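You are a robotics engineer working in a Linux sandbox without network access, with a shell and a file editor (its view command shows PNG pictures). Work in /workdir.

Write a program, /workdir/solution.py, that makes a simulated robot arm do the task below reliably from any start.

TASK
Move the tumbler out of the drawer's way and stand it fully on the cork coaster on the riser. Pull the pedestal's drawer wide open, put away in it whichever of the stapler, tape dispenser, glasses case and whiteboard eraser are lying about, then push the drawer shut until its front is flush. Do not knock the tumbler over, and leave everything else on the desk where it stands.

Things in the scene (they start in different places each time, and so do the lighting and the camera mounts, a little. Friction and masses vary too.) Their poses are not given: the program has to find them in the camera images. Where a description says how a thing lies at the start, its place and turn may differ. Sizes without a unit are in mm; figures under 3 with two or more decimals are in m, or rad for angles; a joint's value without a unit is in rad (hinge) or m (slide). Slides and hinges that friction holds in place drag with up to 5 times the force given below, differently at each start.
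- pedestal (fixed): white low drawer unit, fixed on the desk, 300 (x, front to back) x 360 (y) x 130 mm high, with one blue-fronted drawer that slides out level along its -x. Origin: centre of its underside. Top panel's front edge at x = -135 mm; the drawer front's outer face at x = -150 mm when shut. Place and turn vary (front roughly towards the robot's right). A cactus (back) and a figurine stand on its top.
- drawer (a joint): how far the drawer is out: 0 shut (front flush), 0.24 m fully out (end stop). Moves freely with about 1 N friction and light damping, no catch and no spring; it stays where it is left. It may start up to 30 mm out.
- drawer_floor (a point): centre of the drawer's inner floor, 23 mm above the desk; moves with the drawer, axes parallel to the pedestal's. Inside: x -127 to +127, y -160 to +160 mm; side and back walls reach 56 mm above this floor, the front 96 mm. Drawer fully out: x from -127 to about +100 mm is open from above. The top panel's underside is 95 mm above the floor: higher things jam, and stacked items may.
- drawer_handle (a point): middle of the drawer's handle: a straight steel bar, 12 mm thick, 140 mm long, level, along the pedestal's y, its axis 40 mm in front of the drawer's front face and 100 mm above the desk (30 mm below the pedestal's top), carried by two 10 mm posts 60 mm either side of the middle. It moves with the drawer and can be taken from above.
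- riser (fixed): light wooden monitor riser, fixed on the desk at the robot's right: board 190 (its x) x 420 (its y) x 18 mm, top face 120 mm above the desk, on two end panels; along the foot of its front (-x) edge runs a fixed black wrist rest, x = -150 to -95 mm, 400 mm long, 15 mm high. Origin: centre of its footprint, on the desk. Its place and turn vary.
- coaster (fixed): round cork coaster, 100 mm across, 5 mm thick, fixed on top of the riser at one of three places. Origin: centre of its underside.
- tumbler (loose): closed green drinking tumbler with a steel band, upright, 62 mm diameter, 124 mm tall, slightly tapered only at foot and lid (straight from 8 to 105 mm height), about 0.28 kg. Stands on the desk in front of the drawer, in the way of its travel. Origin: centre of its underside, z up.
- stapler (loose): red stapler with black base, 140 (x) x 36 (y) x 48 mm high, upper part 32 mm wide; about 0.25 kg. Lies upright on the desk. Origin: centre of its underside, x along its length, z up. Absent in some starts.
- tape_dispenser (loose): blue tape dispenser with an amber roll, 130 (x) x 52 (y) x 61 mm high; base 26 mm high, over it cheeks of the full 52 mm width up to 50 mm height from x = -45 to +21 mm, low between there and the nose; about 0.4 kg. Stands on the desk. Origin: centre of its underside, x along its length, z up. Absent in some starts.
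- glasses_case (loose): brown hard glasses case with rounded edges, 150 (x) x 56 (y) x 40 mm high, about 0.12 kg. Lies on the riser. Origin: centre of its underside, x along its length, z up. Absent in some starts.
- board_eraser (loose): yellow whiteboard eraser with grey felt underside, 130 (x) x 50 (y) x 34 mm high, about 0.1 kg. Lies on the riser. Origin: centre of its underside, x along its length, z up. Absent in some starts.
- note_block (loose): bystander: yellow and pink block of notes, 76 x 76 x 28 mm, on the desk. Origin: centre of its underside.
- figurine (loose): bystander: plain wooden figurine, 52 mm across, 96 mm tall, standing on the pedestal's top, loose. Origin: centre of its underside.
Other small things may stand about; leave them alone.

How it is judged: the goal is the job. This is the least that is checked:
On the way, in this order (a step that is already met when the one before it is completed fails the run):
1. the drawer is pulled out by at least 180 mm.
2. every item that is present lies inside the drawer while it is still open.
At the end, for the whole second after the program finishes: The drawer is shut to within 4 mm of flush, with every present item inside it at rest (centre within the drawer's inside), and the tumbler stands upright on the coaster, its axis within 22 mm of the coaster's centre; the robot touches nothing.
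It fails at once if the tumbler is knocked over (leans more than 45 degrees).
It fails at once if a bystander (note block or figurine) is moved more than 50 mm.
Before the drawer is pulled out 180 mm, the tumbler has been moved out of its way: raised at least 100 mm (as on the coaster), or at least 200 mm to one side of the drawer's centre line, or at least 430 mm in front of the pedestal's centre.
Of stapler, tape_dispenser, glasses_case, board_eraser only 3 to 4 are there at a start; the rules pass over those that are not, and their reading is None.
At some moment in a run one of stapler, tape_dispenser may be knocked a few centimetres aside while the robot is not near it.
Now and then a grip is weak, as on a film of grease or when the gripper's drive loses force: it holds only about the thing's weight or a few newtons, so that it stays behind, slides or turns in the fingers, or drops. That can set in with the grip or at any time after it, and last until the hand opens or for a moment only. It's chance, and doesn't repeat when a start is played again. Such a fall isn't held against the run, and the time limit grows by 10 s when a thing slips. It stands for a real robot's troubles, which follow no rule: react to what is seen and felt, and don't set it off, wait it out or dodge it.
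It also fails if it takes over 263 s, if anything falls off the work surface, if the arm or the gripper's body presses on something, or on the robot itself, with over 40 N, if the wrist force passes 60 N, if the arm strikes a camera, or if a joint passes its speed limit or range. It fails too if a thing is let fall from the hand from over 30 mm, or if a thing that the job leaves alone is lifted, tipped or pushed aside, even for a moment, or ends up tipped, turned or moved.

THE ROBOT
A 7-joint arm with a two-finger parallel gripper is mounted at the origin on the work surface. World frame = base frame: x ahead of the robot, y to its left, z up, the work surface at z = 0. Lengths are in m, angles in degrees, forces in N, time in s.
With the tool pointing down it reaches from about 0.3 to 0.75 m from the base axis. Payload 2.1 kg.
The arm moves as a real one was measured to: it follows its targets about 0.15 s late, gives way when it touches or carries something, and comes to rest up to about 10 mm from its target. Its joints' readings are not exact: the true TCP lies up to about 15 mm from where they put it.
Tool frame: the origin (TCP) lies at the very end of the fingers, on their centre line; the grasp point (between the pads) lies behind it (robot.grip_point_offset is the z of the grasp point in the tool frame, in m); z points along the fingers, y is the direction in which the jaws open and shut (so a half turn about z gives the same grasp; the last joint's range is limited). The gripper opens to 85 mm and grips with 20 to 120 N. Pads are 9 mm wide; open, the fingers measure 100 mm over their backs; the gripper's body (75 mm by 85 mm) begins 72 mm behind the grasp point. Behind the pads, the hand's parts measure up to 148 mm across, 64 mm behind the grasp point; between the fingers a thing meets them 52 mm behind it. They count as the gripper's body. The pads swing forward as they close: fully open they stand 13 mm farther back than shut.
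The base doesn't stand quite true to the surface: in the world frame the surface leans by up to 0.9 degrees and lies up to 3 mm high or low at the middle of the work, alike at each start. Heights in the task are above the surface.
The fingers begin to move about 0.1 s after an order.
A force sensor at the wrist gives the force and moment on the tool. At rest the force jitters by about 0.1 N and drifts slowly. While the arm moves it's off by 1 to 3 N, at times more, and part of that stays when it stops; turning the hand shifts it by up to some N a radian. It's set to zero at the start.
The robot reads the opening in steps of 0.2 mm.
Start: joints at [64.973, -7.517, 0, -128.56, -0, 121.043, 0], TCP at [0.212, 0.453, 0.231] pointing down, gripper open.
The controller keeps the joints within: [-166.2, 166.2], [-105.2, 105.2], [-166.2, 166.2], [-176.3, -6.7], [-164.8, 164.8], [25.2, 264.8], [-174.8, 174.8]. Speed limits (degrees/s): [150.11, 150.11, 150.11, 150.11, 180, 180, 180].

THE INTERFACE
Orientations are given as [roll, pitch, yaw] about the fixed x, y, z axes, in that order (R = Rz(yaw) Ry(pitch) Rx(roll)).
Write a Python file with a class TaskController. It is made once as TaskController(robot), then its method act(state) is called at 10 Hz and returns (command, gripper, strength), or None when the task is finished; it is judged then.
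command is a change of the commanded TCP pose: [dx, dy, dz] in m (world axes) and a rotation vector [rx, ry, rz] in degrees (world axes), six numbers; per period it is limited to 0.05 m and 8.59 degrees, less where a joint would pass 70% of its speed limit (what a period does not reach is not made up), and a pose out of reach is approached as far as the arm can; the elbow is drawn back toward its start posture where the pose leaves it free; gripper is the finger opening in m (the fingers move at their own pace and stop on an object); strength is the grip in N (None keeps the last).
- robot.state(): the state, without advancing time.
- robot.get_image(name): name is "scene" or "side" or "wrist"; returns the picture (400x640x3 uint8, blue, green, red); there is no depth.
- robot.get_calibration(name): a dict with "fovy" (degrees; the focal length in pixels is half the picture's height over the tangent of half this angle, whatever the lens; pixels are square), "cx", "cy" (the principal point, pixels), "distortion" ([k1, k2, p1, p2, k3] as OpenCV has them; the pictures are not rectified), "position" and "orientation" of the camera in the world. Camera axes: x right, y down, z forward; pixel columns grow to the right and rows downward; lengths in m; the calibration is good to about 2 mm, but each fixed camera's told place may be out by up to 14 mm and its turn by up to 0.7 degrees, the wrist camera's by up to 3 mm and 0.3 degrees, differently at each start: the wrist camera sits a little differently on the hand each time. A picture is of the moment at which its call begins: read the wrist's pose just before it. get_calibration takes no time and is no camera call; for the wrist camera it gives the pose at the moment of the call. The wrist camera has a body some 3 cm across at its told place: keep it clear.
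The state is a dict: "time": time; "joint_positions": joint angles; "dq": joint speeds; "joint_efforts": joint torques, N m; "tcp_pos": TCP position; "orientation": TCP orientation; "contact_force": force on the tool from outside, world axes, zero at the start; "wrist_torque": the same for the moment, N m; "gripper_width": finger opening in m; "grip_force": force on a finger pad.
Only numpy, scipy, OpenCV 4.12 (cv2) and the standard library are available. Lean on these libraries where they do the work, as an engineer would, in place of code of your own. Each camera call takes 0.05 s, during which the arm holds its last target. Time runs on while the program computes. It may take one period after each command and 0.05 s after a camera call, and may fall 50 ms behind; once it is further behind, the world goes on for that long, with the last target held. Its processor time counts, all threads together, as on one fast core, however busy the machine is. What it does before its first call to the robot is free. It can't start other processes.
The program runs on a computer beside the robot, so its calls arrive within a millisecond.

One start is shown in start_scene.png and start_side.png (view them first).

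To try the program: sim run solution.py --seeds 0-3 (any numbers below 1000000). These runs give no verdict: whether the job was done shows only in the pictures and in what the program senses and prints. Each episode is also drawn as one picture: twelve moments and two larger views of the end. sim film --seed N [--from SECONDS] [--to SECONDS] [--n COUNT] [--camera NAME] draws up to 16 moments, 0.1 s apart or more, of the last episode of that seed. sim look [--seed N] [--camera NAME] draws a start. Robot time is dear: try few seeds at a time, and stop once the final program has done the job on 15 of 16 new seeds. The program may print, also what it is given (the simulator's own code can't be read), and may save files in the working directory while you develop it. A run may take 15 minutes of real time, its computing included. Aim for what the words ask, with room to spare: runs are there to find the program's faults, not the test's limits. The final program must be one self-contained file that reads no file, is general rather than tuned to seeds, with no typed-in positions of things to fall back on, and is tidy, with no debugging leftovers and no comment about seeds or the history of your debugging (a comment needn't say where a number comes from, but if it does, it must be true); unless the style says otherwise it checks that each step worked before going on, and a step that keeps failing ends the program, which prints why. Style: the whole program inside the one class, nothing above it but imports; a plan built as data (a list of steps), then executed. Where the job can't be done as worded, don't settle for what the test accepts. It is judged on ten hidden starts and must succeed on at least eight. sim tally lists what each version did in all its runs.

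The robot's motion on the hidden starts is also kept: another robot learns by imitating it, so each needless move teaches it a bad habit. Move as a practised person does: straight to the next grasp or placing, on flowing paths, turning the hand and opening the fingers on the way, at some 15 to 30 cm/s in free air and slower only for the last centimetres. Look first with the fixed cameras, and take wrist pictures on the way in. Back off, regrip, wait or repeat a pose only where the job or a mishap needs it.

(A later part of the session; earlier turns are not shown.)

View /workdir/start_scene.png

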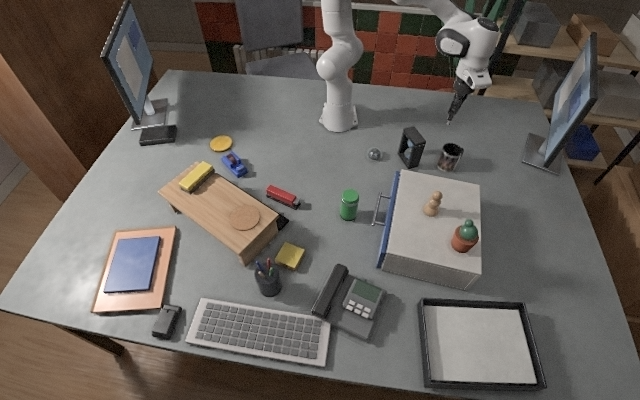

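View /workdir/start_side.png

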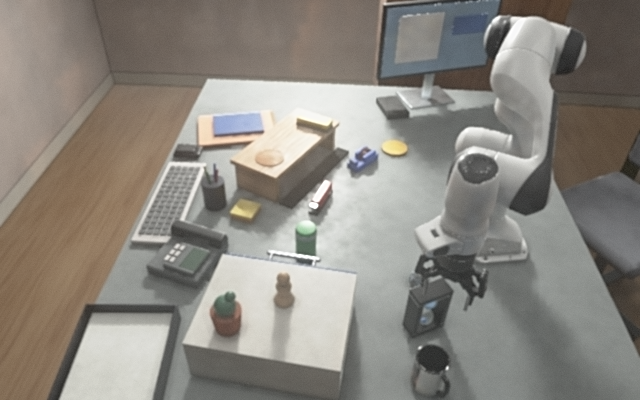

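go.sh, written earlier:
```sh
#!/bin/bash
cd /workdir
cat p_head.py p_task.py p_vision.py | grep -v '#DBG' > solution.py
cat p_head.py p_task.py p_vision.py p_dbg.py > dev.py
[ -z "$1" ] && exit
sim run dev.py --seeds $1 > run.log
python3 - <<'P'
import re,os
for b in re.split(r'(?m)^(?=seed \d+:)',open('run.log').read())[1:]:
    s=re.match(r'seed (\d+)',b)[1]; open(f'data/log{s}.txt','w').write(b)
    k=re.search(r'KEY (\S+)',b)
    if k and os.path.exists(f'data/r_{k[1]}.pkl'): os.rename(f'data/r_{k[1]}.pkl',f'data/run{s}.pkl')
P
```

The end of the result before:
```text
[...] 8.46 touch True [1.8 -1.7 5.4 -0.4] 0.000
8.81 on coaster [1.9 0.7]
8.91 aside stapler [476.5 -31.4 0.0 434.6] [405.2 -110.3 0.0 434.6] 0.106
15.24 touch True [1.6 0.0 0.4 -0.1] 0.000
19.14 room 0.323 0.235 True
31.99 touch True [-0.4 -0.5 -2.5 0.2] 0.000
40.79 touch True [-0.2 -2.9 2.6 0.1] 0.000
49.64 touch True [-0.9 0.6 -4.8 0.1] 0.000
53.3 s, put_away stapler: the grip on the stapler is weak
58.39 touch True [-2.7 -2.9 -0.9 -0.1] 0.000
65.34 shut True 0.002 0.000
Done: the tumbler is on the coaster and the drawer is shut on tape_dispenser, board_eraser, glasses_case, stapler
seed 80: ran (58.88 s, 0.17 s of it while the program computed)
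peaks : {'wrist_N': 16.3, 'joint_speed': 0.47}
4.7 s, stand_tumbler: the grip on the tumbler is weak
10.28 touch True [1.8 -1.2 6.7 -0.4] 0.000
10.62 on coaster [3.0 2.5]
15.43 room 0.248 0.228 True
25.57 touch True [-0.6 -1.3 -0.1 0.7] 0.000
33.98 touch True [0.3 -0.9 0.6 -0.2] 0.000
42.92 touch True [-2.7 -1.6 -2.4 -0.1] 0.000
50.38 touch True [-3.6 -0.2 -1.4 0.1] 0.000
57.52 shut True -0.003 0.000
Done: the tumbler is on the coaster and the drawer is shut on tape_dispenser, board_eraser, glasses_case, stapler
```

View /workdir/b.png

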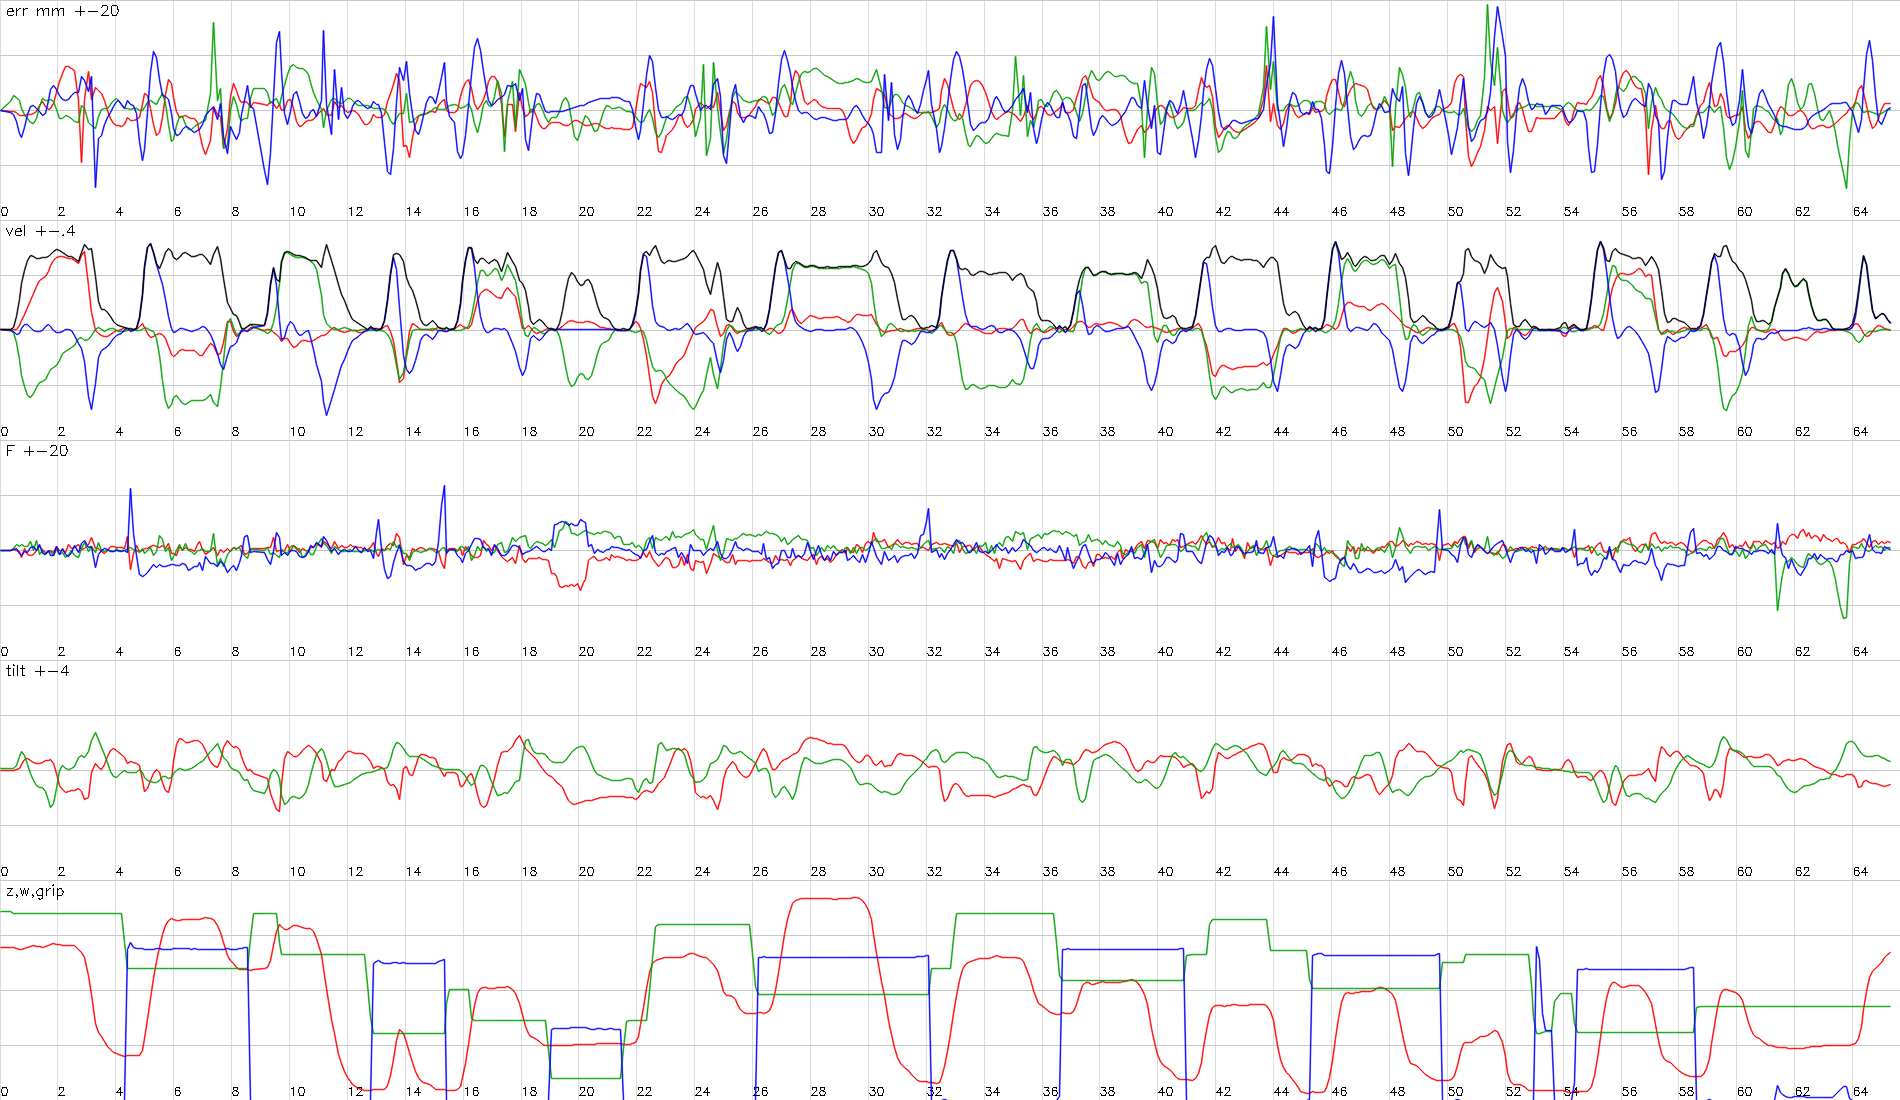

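```bash
cd /workdir && ./go.sh && wc -l solution.py && cat solution.py | sed -n 1,620p
```

```bash
cd /workdir && sim tally | tail -30
```

```text
1211 solution.py
import itertools
from collections import deque
from types import SimpleNamespace

import cv2
import numpy as np
from scipy.interpolate import CubicHermiteSpline, make_interp_spline
from scipy.optimize import least_squares
from scipy.spatial.transform import Rotation


class TaskController:
    """Stands the tumbler on the coaster and tidies the loose items into the drawer.

    A pose is an array [x, y, z, yaw] in m and rad; the hand's has a fifth entry, its lean about
    the axis of the jaws. Steps and motions are generators that yield one command per period.
    A step whose check fails raises Mishap and is tried again from wherever things then are.
    """

    class Mishap(Exception):
        """A step did not work."""

    # Hue range in degrees and least chroma, in a white-balanced picture.
    COLOURS = {
        "tumbler": (78, 165, 11),
        "front": (195, 245, 12),
        "riser": (19, 40, 18),
        "stapler": (-14, 8, 22),
        "tape_dispenser": (205, 255, 12),
    }
    # Length, width and height; the stapler's length allows for its nose at either end of its red part.
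    SIZES = {
        "stapler": (0.152, 0.036, 0.048),
        "tape_dispenser": (0.130, 0.052, 0.061),
        "glasses_case": (0.150, 0.056, 0.040),
        "board_eraser": (0.130, 0.050, 0.034),
        "tumbler": (0.062, 0.062, 0.124),
        "note_block": (0.076, 0.076, 0.028),
    }
    # Where the fingertips go on a thing: along its length, and above its underside.
    GRIPS = {
        "stapler": (0.0, 0.016),
        "tape_dispenser": (-0.006, 0.015),
        "glasses_case": (0.0, 0.011),
        "board_eraser": (0.0, 0.011),
        "tumbler": (0.0, 0.072),
    }
    LOOKALIKES = {"front": "tape_dispenser", "tape_dispenser": "front",
                  "board_eraser": "note_block", "note_block": "board_eraser"}
    RISER_TOP, COASTER_TOP = 0.120, 0.125
    DRAWER_FLOOR, FRONT_TOP, HANDLE_OUT = 0.023, 0.119, 0.040
    WIDE_OPEN, OPEN_ENOUGH, LEAST_OPEN = 0.235, 0.212, 0.188
    FULL_OPENING, HANDLE_OPENING = 0.085, 0.036
    GRIP_FORCE, GENTLE_FORCE, LIGHT_FORCE = 60.0, 30.0, 20.0
    PERIOD, LAG = 0.1, 0.22
    SPEED, CREEP_SPEED, ACCELERATION = 0.27, 0.027, 0.5
    TRIES = 5

    def __init__(self, robot):
        cv2.setNumThreads(1)
        self.robot = robot
        self.shapes = self.build_shapes()
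        self.colours = dict(self.COLOURS)
        self.poses = {}                 # where each thing is believed to be
        self.items = []                 # the things to put away
        self.lost = set()               # things that must be looked for afresh
        self.strayed = set()            # things that may no longer lie upright
        self.slots = {}                 # each item's place across the drawer
        self.stowed = []                # the items that lie in the drawer
        self.drawer_axis = None         # the direction in which the drawer shuts
        self.drawer_home = None         # where its front is when shut
        self.whites = {}                # each camera's white balance
        self.scene_shift = np.zeros(3)  # from the scene camera's world to the arm's
        self.load = None                # the thing in the hand
        self.careful = False            # whether the hand is heading for a tight or as yet unseen place
        self.hand_cache = {}
        self.opening, self.strength = self.FULL_OPENING, self.GRIP_FORCE
        self.state = self.target = self.sent = None
        self.error, self.trim = np.zeros((2, 6))
        self.history = deque(maxlen=8)
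        self.program = self.run()

    def act(self, state):
        self.state = state
        return next(self.program, None)

    # ---------------------------------------------------------------------- plan

    def make_plan(self):
        """The job as a list of (step, arguments...); the item nearest the drawer goes last, when it has most room."""
        distance = {name: np.linalg.norm((self.poses[name] - self.poses["front"])[:3]) for name in self.items}
        order = sorted(self.items, key=lambda name: (self.poses[name][2], distance[name]), reverse=True)
        return [(self.stand_tumbler,),
                (self.open_drawer,),
                *[(self.put_away, name) for name in order],
                (self.shut_drawer,)]

    def run(self):
        self.target = np.r_[self.state["tcp_pos"], np.radians(self.state["orientation"][2]), 0.0]
        self.sent = self.target[:3].copy(), self.attitude(self.target)
        self.history.append((self.state["time"] - 1.0, self.target))
        if not (yield from self.attempt(self.survey)):
            return
        for step in self.make_plan():
            if not (yield from self.attempt(*step)):
                return
        print("Done: the tumbler is on the coaster and the drawer is shut on", ", ".join(self.items))

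    def attempt(self, step, *arguments):
        """Carry out a step, again after a mishap; returns whether it worked."""
        label = " ".join([step.__name__, *arguments])
        for _ in range(self.TRIES):
            try:
                yield from step(*arguments)
                return True
            except self.Mishap as mishap:
                print(f"{self.state['time']:.1f} s, {label}: {mishap}")
                yield from self.recover()
        print(f"Giving up: {label} failed {self.TRIES} times, for the reasons above")
        return False

    def recover(self):
        """After a mishap, put a weakly held thing back where it was taken, or else let things come to rest."""
        if not (self.load and self.load.weak):
            yield from self.pause(6)
            return
        yield from self.lower_to(self.load.taken_at, 4.0)
        yield from self.open_hand(self.load.width + 0.018)

    # --------------------------------------------------------------------- steps

    def survey(self):
        """Find everything with the fixed cameras and share out the drawer's width among the items."""
        view = self.snap("scene")
        for name in ("tumbler", "front", "riser"):
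            self.poses[name] = self.find_large(view, name)
            if self.poses[name] is None:
                raise self.Mishap(f"cannot see the {name}")
        self.poses["front"] = self.facing(self.poses["front"], (self.poses["front"] - self.poses["tumbler"])[:3])
        if self.relative(self.poses["riser"], np.zeros(4))[0] > 0:
            self.poses["riser"][3] += np.pi
        self.drawer_axis = self.turn(self.poses["front"][3])[:, 0]
        self.drawer_home = self.poses["front"][:3].copy()

        self.survey_items(view)
        board = self.poses["riser"] + (0, 0, self.COASTER_TOP, 0)
        self.poses["coaster"] = self.find_coaster(view, board, (0.046, 0.17))
        if self.poses["coaster"] is None:
            raise self.Mishap("cannot see the coaster")

        widths = np.array([self.SIZES[name][1] for name in self.items])
        gap = (0.304 - widths.sum()) / (len(widths) + 1)
        self.slots = dict(zip(self.items, 0.152 - np.cumsum(widths + gap) + widths / 2))
        yield self.command(self.target)

    def survey_items(self, view):
        """Look for the loose things on and about the riser; the side camera gives a second opinion on absent ones."""
        board = self.poses["riser"] + (0, 0, self.RISER_TOP, 0)
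        before = self.compose(self.poses["riser"], (-0.2, 0.1, 0, 0))
        beside = self.compose(self.poses["riser"], (-0.1, 0.36, 0, 0))
        hues = self.rectify(view, [view.hue], board, np.linspace(-0.08, 0.08), np.linspace(-0.19, 0.19))
        wood = float(np.median(hues))
        yellow = (wood + 7, 75, 25)
        self.colours.update(glasses_case=(3, wood - 9, 12), board_eraser=yellow, note_block=yellow)
        side = self.snap("side")
        for name, frame, reach in (("stapler", before, (0.25, 0.42)), ("tape_dispenser", before, (0.25, 0.42)),
                                   ("glasses_case", board, (0.06, 0.19)), ("board_eraser", board, (0.06, 0.19)),
                                   ("note_block", beside, (0.28, 0.24))):
            found = self.find_item(self.without_lookalikes(view, name), name, frame, reach)
            if found and name == "board_eraser":
                # The drawer's wood is yellower than the riser's: split its hue and the eraser's midway.
                inside = cv2.fillConvexPoly(np.zeros_like(view.hidden), found.blob.hull, 1) > 0
                self.colours[name] = (float(wood + 5 + np.percentile(view.hue[inside], 75)) / 2, *yellow[1:])
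            found = found or self.find_item(self.without_lookalikes(side, name), name, frame, reach, 0.78)
            if found:
                self.poses[name] = found.pose
        # In their order across the drawer: the tall ones by the walls.
        self.items = [name for name in ("tape_dispenser", "board_eraser", "glasses_case", "stapler")
                      if name in self.poses]

    def stand_tumbler(self):
        """Carry the tumbler to the middle of the coaster."""
        def spot(view=None):
            if view:
                self.track_coaster(view, next(reaches))
            coaster = self.poses["coaster"]
            azimuth = np.arctan2(coaster[1], coaster[0])
            return np.append(coaster[:3], np.clip(yaw, azimuth - 2.2, azimuth + 2.2))

        yield from self.pick_up("tumbler")
        yaw, reaches = self.target[3], iter((0.03, 0.03, 0.016))
        view = yield from self.set_down(spot, (0.17, 0.11, 0.045), self.FULL_OPENING)
        self.track_coaster(self.masked(view, ["tumbler"], 4), 0.012)
        offset = (self.poses["tumbler"] - self.poses["coaster"])[:2]
        if np.linalg.norm(offset) > 0.017:
            raise self.Mishap("the tumbler stands off the coaster's middle")
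        felt_higher = np.clip(self.poses["tumbler"][2] - self.COASTER_TOP, -0.006, 0.006)
        for name in self.items:
            self.poses[name][2] += felt_higher * self.poses[name][2] / self.RISER_TOP

    def open_drawer(self):
        """Take the handle from above and pull the drawer out, after moving aside any item that blocks it."""
        def handle():
            return self.hand_pose(self.compose(self.poses["front"], (-self.HANDLE_OUT, 0, 0.083, -np.pi / 2)))

        def check_way(view):
            for name in loose:
                if self.room_beside(name) < self.WIDE_OPEN + 0.08:
                    self.track(view, name)

        def look(view):
            if not self.track_front(view):
                return None
            gap = self.drawer_gap(view, 0.08) if nearly_shut else None
            if gap is not None:
                self.drawer_home = self.poses["front"][:3] + gap * self.drawer_axis
            check_way(view)
            return handle()

        loose = [name for name in self.poses if name in self.SIZES]
        nearly_shut = self.drawer_out < 0.05
        if self.load:
            yield from self.move_aside(self.load.name)
        for name in self.lost & set(self.items):
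            yield from self.search(name)
        check_way(self.snap("scene"))
        for name in self.items:
            if self.room_beside(name) < self.OPEN_ENOUGH:
                yield from self.move_aside(name)

        yield from self.reach_for(handle(), self.HANDLE_OPENING, look, "the drawer's front")
        room = min(map(self.room_beside, loose))
        if room < self.LEAST_OPEN:
            raise self.Mishap(f"the {min(loose, key=self.room_beside)} is in the drawer's way")
        goal = min(room, np.clip(room - 0.02, self.OPEN_ENOUGH, self.WIDE_OPEN))
        held = 0.007 < (yield from self.close_hand(self.GENTLE_FORCE)) < 0.018
        if held:
            yield from self.slide_drawer(self.drawer_out - goal, self.HANDLE_OUT)
            held = 0.007 < self.state["gripper_width"] < 0.018
        yield from self.open_hand(self.HANDLE_OPENING)
        if not held:
            front = self.find_large(self.snap("scene"), "front")
            if front is not None:
                self.move_front(self.facing(front, self.drawer_axis))
        if self.drawer_out < max(goal - 0.015, self.LEAST_OPEN - 0.003):
            cause = "" if held else "the handle was not held, "
            raise self.Mishap(f"{cause}the drawer came out only {1000 * self.drawer_out:.0f} mm")

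    def room_beside(self, name):
        """How far out the drawer may come and still keep clear of a thing on the desk."""
        rim = self.placed(self.relative(self.poses["front"], self.poses[name]), self.underside(name))
        ahead = rim[(abs(rim[:, 1]) < 0.195) & (rim[:, 0] < 0) & (rim[:, 2] < 0.06)]
        return self.drawer_out - ahead[:, 0].max(initial=-1.0) - 0.015

    def move_aside(self, name):
        """Shift an item that lies in the drawer's way to the nearest bare place on the desk."""
        def cost(spot):
            clutter, = self.rectify(view, [busy], spot, np.linspace(-0.09, 0.09, 37), np.linspace(-0.05, 0.05, 21))
            room = self.clearance(self.placed(spot, body), blocks).min()
            return np.linalg.norm((spot - pose) * (1, 1, 1, 0.05)) + 20 * max(0.025 - room, 0) + clutter.mean()

        pose, view = self.poses[name], self.masked(self.snap("scene"), self.items + ["riser"], 6)
        edges = cv2.Canny(np.uint8(view.value.clip(0, 255)), 60, 120)
        busy = np.float32(((view.chroma > 25) | (edges > 0)) & (view.hidden == 0))
        sweep = (self.poses["front"], (self.drawer_out - self.WIDE_OPEN - 0.03, 0), (-0.18, 0.18), self.FRONT_TOP)
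        blocks = self.obstacles(name) + [sweep]
        body = np.vstack([self.underside(name), self.hand_points(self.FULL_OPENING)])
        azimuths = np.arctan2(pose[1], pose[0]) + np.linspace(-1, 1, 21)
        spots = [np.array([radius * np.cos(azimuth), radius * np.sin(azimuth), pose[2], pose[3] + turn])
                 for radius in np.linspace(0.32, 0.52, 5) for azimuth in azimuths for turn in (-0.6, 0, 0.6)]
        best = min(spots, key=cost)
        yield from self.pick_up(name)
        best[3] = self.target[3] + self.wrap(best[3] - self.target[3], np.pi)
        yield from self.set_down(lambda view=None: best, (0.1,), self.load.width + 0.02)

    def put_away(self, name):
        """Lay an item in the drawer, lengthwise to the drawer's travel."""
        def spot(view=None):
            if view:
                self.track_front(view)
                for other in self.stowed:
                    self.track(view, other, settled=True, least_score=0.7, least_edge=48)
            return self.choose_spot(name, release)

        if name in self.lost:
            yield from self.search(name)
        if not self.load and not self.in_drawer(name):
            yield from self.make_room(name)
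        if self.drawer_out < self.LEAST_OPEN - 0.015:
            yield from self.open_drawer()
        if self.load or not self.lies_well(name):
            yield from self.pick_up(name)
            release = self.load.width + 0.012
            yield from self.set_down(spot, (0.19, 0.1), release)
< truncated lines 296-346 >
...------------- handling

    def push_drawer(self, out):
        """Push the handle with the fingertips until the drawer is `out` that far; returns whether it met a stop."""
        def start():
            return self.hand_pose(self.compose(self.poses["front"], (-lead - run_up, 0, 0.082, 0)))

        def look(view):
            self.track_front(view)
            return start()

        lead, run_up = self.HANDLE_OUT + 0.0105, 0.018
        yield from self.travel(start(), look, (0.12,), opening=min(self.opening, 0.07))
        return (yield from self.slide_drawer(self.drawer_out + run_up - out, lead, max(0.007 - out, 0)))

    def slide_drawer(self, distance, lead, creep=0.0):
        """Move the hand along the drawer's travel, `lead` ahead of its front; returns whether it met a stop."""
        def resisted():
            places.append(self.state["tcp_pos"] @ inward)
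            stalled = len(places) > 6 and abs(places[-1] - places[-2]) < 0.002
            return np.sign(distance) * (calm - self.state["contact_force"]) @ inward > (13 if stalled else 28)

        front, inward = self.poses["front"], self.drawer_axis
        calm, places = self.state["contact_force"], []
        free = 1.0 if distance > 0 else np.pad(np.outer(inward, inward), (0, 3))
        path = np.linspace(self.target, self.target + np.r_[distance * inward, 0, 0], 60)
        stopped = yield from self.follow(path, speed=0.18, creep=creep, until=resisted, free=free)
        yield from self.pause(1 if stopped else 2)
        moved = (self.state["tcp_pos"] - front[:3]) @ inward + lead
        self.move_front(front + np.append(moved * inward, 0))
        return stopped

    def choose_grasp(self, name, near=None):
        """The hand pose and opening that take a thing with room to spare and little turning.

        With `near`, the hand stays the same way round as in that pose and keeps its lean.
        """
        pose, (along, height), width = self.poses[name], self.GRIPS[name], self.SIZES[name][1]
        if name == "tumbler":
            # The camera is to lead the way to the coaster.
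            away = pose - self.poses["coaster"]
            easy_yaw, shifts, leans = np.arctan2(away[1], away[0]), (0,), (0,)
            yaws = easy_yaw + np.radians(np.arange(-90, 91, 15)) if near is None else (near[3],)
        else:
            easy_yaw = (self.target[3] + np.arctan2(self.drawer_axis[1], self.drawer_axis[0])) / 2
            shifts = 0.012 * (np.arange(-2, 2) if name == "tape_dispenser" else np.arange(-3, 4))
            leans = 0.2 * np.arange(-2, 3) if near is None else (near[4],)
            yaws = (pose[3], pose[3] + np.pi) if near is None else (near[3] + self.wrap(pose[3] - near[3], np.pi),)
        options = []
        for margin, yaw, shift, lean in itertools.product((0.03, 0.016), yaws, shifts, leans):
            place = self.placed(pose, np.array([along + shift, 0, height - self.pad_retreat(width)]))
            hand = self.hand_pose(np.append(place, yaw), lean)
            twisted = abs(hand[3] - np.arctan2(hand[1], hand[0])) > 2.5
            cost = 0.002 * abs(hand[3] - easy_yaw) + 0.25 * abs(shift) + 0.02 * abs(lean) - 0.2 * margin + twisted
            opening = min(width + margin + 0.02 * (name in self.strayed), self.FULL_OPENING)
            options.append(SimpleNamespace(hand=hand, opening=opening, cost=cost))
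        blocks, best = self.obstacles(name), None
        for option in sorted(options, key=lambda option: option.cost):
            if best and option.cost >= best.cost:
                break
            option.body = self.placed(option.hand, self.hand_points(option.opening))
            option.room = self.clearance(option.body, blocks).min()
            option.cost += max(0.012 - option.room, 0) + 2 * max(0.004 - option.room, 0)
            best = option if not best or option.cost < best.cost else best
        return best

    def hemmed_in(self, name, grasp):
        """Whether the open drawer leaves no room for a grasp of an item on the desk."""
        ahead = self.relative(self.poses["front"], self.poses[name])[0] < 0 and self.drawer_out > 0.1
        return ahead and self.clearance(grasp.body, self.front_blocks()).min() < 0.002

    def between_fingers(self, name):
        """Whether the fingers already stand on either side of a thing."""
        if np.linalg.norm((self.poses[name] - self.target[:4])[:3]) > 0.08 or not self.track(self.snap("wrist"), name):
            return False
        miss = self.choose_grasp(name, near=self.target).hand - self.target
        return np.linalg.norm(miss * (1, 1, 0.25, 0.05, 0)) < 0.012

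    def pick_up(self, name):
        """Close the hand on a thing, aiming with the wrist camera on the way in."""
        def look(view):
            scores.append(self.track(view, name, least_score=max(scores) - 0.2))
            if not scores[-1]:
                self.careful = self.careful or not any(scores)
                return None
            better = self.choose_grasp(name, near=grasp.hand)
            if self.hemmed_in(name, better) or better.room < 0 < grasp.room:
                raise self.Mishap("it lies where the hand has no room as planned")
            self.opening, self.careful = better.opening, better.room < 0.008 or name in self.strayed
            return better.hand

        if self.load:
            return
        if name in self.lost:
            yield from self.search(name)
        grasp, expected, scores = self.choose_grasp(name), self.poses[name], [0.0]
        try:
            if self.between_fingers(name):
                yield from self.lower_to(self.choose_grasp(name, near=self.target).hand, 6.0)
            else:
                wide = min(self.SIZES[name][1] + 0.03, self.FULL_OPENING)
                yield from self.reach_for(grasp.hand, max(grasp.opening, wide), look, f"the {name}")
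        except self.Mishap:
            self.lost.add(name)
            raise
        finally:
            self.careful = False
        if name == "tumbler" and not self.scene_shift.any():
            self.scene_shift[:2] = (self.poses[name] - expected)[:2]
            self.drawer_home += self.scene_shift
            for other in self.poses.keys() - {name}:
                self.poses[other][:3] += self.scene_shift
        opening = self.opening
        # A fallen thing may be propped up high enough to meet the knuckles.
        width = yield from self.close_hand(self.GENTLE_FORCE if name in self.strayed else self.GRIP_FORCE)
        if not 0.024 < width < 0.07:
            self.lost.add(name)
            yield from self.open_hand(opening)
            raise self.Mishap("the fingers missed it")
        held = self.relative(self.hand_now(), self.poses[name])
        held[1], held[3] = 0.0, np.pi * round(held[3] / np.pi)
        self.load = SimpleNamespace(name=name, width=width, pose=held, lean=self.target[4],
                                    strength=self.strength, taken_at=self.target, droop=0.0, weak=False)

    def set_down(self, spot, stations, opening):
        """Carry the load to spot(view), lower it until it is felt to stand and let go; returns a view of it."""
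        def goal(place):
            return self.hand_pose(place - np.append(self.turn(place[3]) @ load.pose[:3], 0), load.lean)

        def look(view):
            nonlocal level
            self.track_load(view)
            level = goal(spot(view))
            return level + (0, 0, load.droop, 0, 0)

        load, self.strength = self.load, self.load.strength
        level = goal(spot())
        touched = yield from self.travel(level, look, stations, beyond=0.025)
        if not touched or self.target[2] > level[2] + 0.014:
            # One end may hang low: a light grip lets it swing level as it is pressed down.
            self.strength = self.LIGHT_FORCE if touched else load.strength
            touched = yield from self.lower_to(np.r_[self.target[:2], level[2] - 0.04, self.target[3:]], 12.0)
            self.track_load(self.snap("wrist"))
            if load.name in self.items and self.target[2] - load.droop > level[2] + 0.026:
                raise self.Mishap("something lies under it")
        if not touched:
            raise self.Mishap("felt nothing to stand it on")
        yield from self.open_hand(min(opening, self.FULL_OPENING))
        pose = self.poses[load.name] = self.compose(self.hand_now(), load.pose)
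        pose[2] = min(pose[2], level[2] + load.pose[2] + 0.005)
        view = self.snap("wrist")
        if not self.track(view, load.name, reach=0.02, settled=True):
            self.lost.add(load.name)
            raise self.Mishap("it is not where it was put")
        return view

    def reach_for(self, goal, opening, look, what, stations=(0.23, 0.14, 0.075)):
        """Bring the empty hand to a thing that `look` must have seen before the last centimetres."""
        def revise(view):
            aims.append(look(view))
            if len(aims) == len(stations) and all(aim is None for aim in aims):
                raise self.Mishap(f"the wrist camera does not see {what}")
            return aims[-1]

        aims = []
        if (yield from self.travel(goal, revise, stations, opening=opening)):
            if self.target[2] > goal[2] + 0.012:
                raise self.Mishap(f"the hand met something on its way down to {what}")
            yield self.command(self.target + (0, 0, 0.008, 0, 0))

    def close_hand(self, strength):
        """Close the fingers until they stand still; returns their opening."""
        self.opening, self.strength = 0.0, strength
        for period in range(15):
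            before = self.state["gripper_width"]
            yield self.command(self.target, free=float(period < 2))
            if period > 1 and before - self.state["gripper_width"] < 0.001:
                break
        return self.state["gripper_width"]

    def open_hand(self, opening):
        self.load, self.opening = None, opening
        for _ in range(10):
            yield from self.pause(1)
            if self.state["gripper_width"] > opening - 0.004:
                return

    def check_load(self):
        """Notice when the fingers have shut on nothing, or their grip gives way before the load is carried off."""
        load = self.load
        if self.state["gripper_width"] < min(load.width - 0.012, 0.6 * load.width):
            pose = self.poses[load.name] = self.compose(self.hand_now(), load.pose)
            pose[2] = self.level_at(pose, load.name)
            self.lost.add(load.name)
            self.load, self.opening = None, self.FULL_OPENING
            raise self.Mishap(f"the {load.name} slipped from the fingers")
        just_taken = (abs(self.state["tcp_pos"] - load.taken_at[:3]) < (0.012, 0.012, 0.04)).all()
        if just_taken and self.state["grip_force"] < 0.78 * self.strength and not load.weak:
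            load.weak = True
            raise self.Mishap(f"the grip on the {load.name} is weak")

    # ------------------------------------------------------------ keeping track

    @property
    def drawer_out(self):
        return (self.drawer_home - self.poses["front"][:3]) @ self.drawer_axis

    def facing(self, front, inward):
        """Of the two poses that fit the drawer's front alike, the one whose x axis points `inward`."""
        return front if self.turn(front[3])[:, 0] @ inward > 0 else self.compose(front, (0.015, 0, 0, np.pi))

    def move_front(self, pose):
        """Note a new pose of the drawer's front; what lies in the drawer goes with it."""
        for name in self.stowed:
            self.poses[name] = self.compose(pose, self.relative(self.poses["front"], self.poses[name]))
        self.poses["front"] = pose

    def level_at(self, pose, name):
        """Height of what a thing would lie on at this place."""
        for other in set(self.items) - {name}:
            if (abs(self.relative(self.poses[other], pose)[:2]) < np.array(self.SIZES[other][:2]) / 2 + 0.008).all():
                return self.poses[other][2] + self.SIZES[other][2]
        x, y, _, _ = self.relative(self.poses["front"], pose)
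        if abs(y) < 0.18 and 0 < x < self.drawer_out + 0.3:
            return self.DRAWER_FLOOR if x < self.drawer_out + 0.03 else 0.13
        x, y, _, _ = self.relative(self.poses["riser"], pose)
        return self.RISER_TOP if abs(x) < 0.095 and abs(y) < 0.21 else 0.0

    def search(self, name):
        """Find a thing that is no longer where it was believed to be, rising for a wider view if need be."""
        self.strayed.add(name)
        for cameras in (("wrist", "scene"), ("wrist", "scene", "side")):
            for camera in cameras:
                view = self.snap(camera)
                yield from self.pause(1)
                if camera == "wrist" and self.drawer_out > 0.1:
                    self.track_front(view, 0.06)
                view, level = self.without_lookalikes(view, name), self.poses[name][2]
                for _ in range(3):
                    found = self.find_item(view, name, np.r_[self.poses[name][:2], level, 0], (0.22, 0.22))
                    if not found:
                        break
                    level = self.level_at(found.pose, name)
                    if abs(level - found.pose[2]) < 0.03:
                        self.poses[name] = np.r_[found.pose[:2], level, found.pose[3]]
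                        self.lost.remove(name)
                        return
            above = self.hand_pose(np.r_[self.target[:2], max(0.3, self.target[2] + 0.01), self.target[3]])
            yield from self.follow(np.linspace(self.target, above, 20))
        raise self.Mishap(f"cannot find the {name}")

    def without_lookalikes(self, view, name):
        """A view in which the other known thing of about this thing's colour is hidden."""
        other = self.LOOKALIKES.get(name)
        standing = other in self.poses and not (self.load and self.load.name == other)
        return self.masked(view, [other] if standing else [], 4)

    def track(self, view, name, reach=0.08, settled=False, least_score=0.0, least_edge=30):
        """Update a loose thing's pose from a view; returns how well it matched, 0 if too little was seen.

        A `settled` thing's pose is changed only if it has plainly moved.
        """
        view, pose = self.without_lookalikes(view, name), self.poses[name]
        if name == "tumbler":
            found = self.find_tumbler(view, pose, reach)
        else:
            found = self.find_item(view, name, pose, (reach, reach))
        if not found or found.score < least_score or len(found.blob.edge) < least_edge:
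            return 0.0
        if not settled or np.linalg.norm((found.pose - pose)[:2]) > 0.014:
            self.poses[name] = found.pose
        return found.score

    def track_coaster(self, view, reach):
        """Update the coaster's place, and with it the riser's and that of the items on it."""
        found = self.find_coaster(view, self.poses["coaster"], (reach, reach))
```

```text
versions 1-8: 110 runs
version 9, dev.py: 2 runs, on seeds 0-1; peak wrist force 12 N, highest fall 0 mm, largest shift of a thing to be left alone 0 mm
version 10, dev.py: 1 runs, on seeds 0; peak wrist force 15 N, highest fall 0 mm, largest shift of a thing to be left alone 0 mm
version 11, dev.py: 4 runs, on seeds 1-4; peak wrist force 17 N, highest fall 1 mm, largest shift of a thing to be left alone 0 mm
version 12, dev.py: 6 runs, on seeds 9,15-16,22,29,37; peak wrist force 27 N, highest fall 0 mm, largest shift of a thing to be left alone 0 mm
version 13, dev.py: 4 runs, on seeds 16,45,60,65; peak wrist force 23 N, highest fall 1 mm, largest shift of a thing to be left alone 0 mm
version 14, dev.py: 4 runs, on seeds 5,7,13-14; peak wrist force 61 N, highest fall 193 mm, largest shift of a thing to be left alone 1 mm
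version 15, dev.py: 3 runs, on seeds 13,20,23; peak wrist force 19 N, highest fall 198 mm, largest shift of a thing to be left alone 0 mm
version 16, solution.py: 8 runs, on seeds 1000-1007; peak wrist force 18 N, highest fall 1 mm, largest shift of a thing to be left alone 0 mm
version 17, dev.py: 1 runs, on seeds 1001; peak wrist force 17 N, highest fall 0 mm, largest shift of a thing to be left alone 0 mm
version 18, solution.py: 9 runs, on seeds 1001,2000-2007; peak wrist force 48 N, highest fall 1 mm, largest shift of a thing to be left alone 0 mm
version 19, dev.py: 3 runs, on seeds 2001,2005-2006; peak wrist force 46 N, highest fall 0 mm, largest shift of a thing to be left alone 0 mm
version 20, dev.py: 5 runs, on seeds 80,97,2001,2005-2006; peak wrist force 18 N, highest fall 1 mm, largest shift of a thing to be left alone 0 mm
The program as it stands hasn't run.
```

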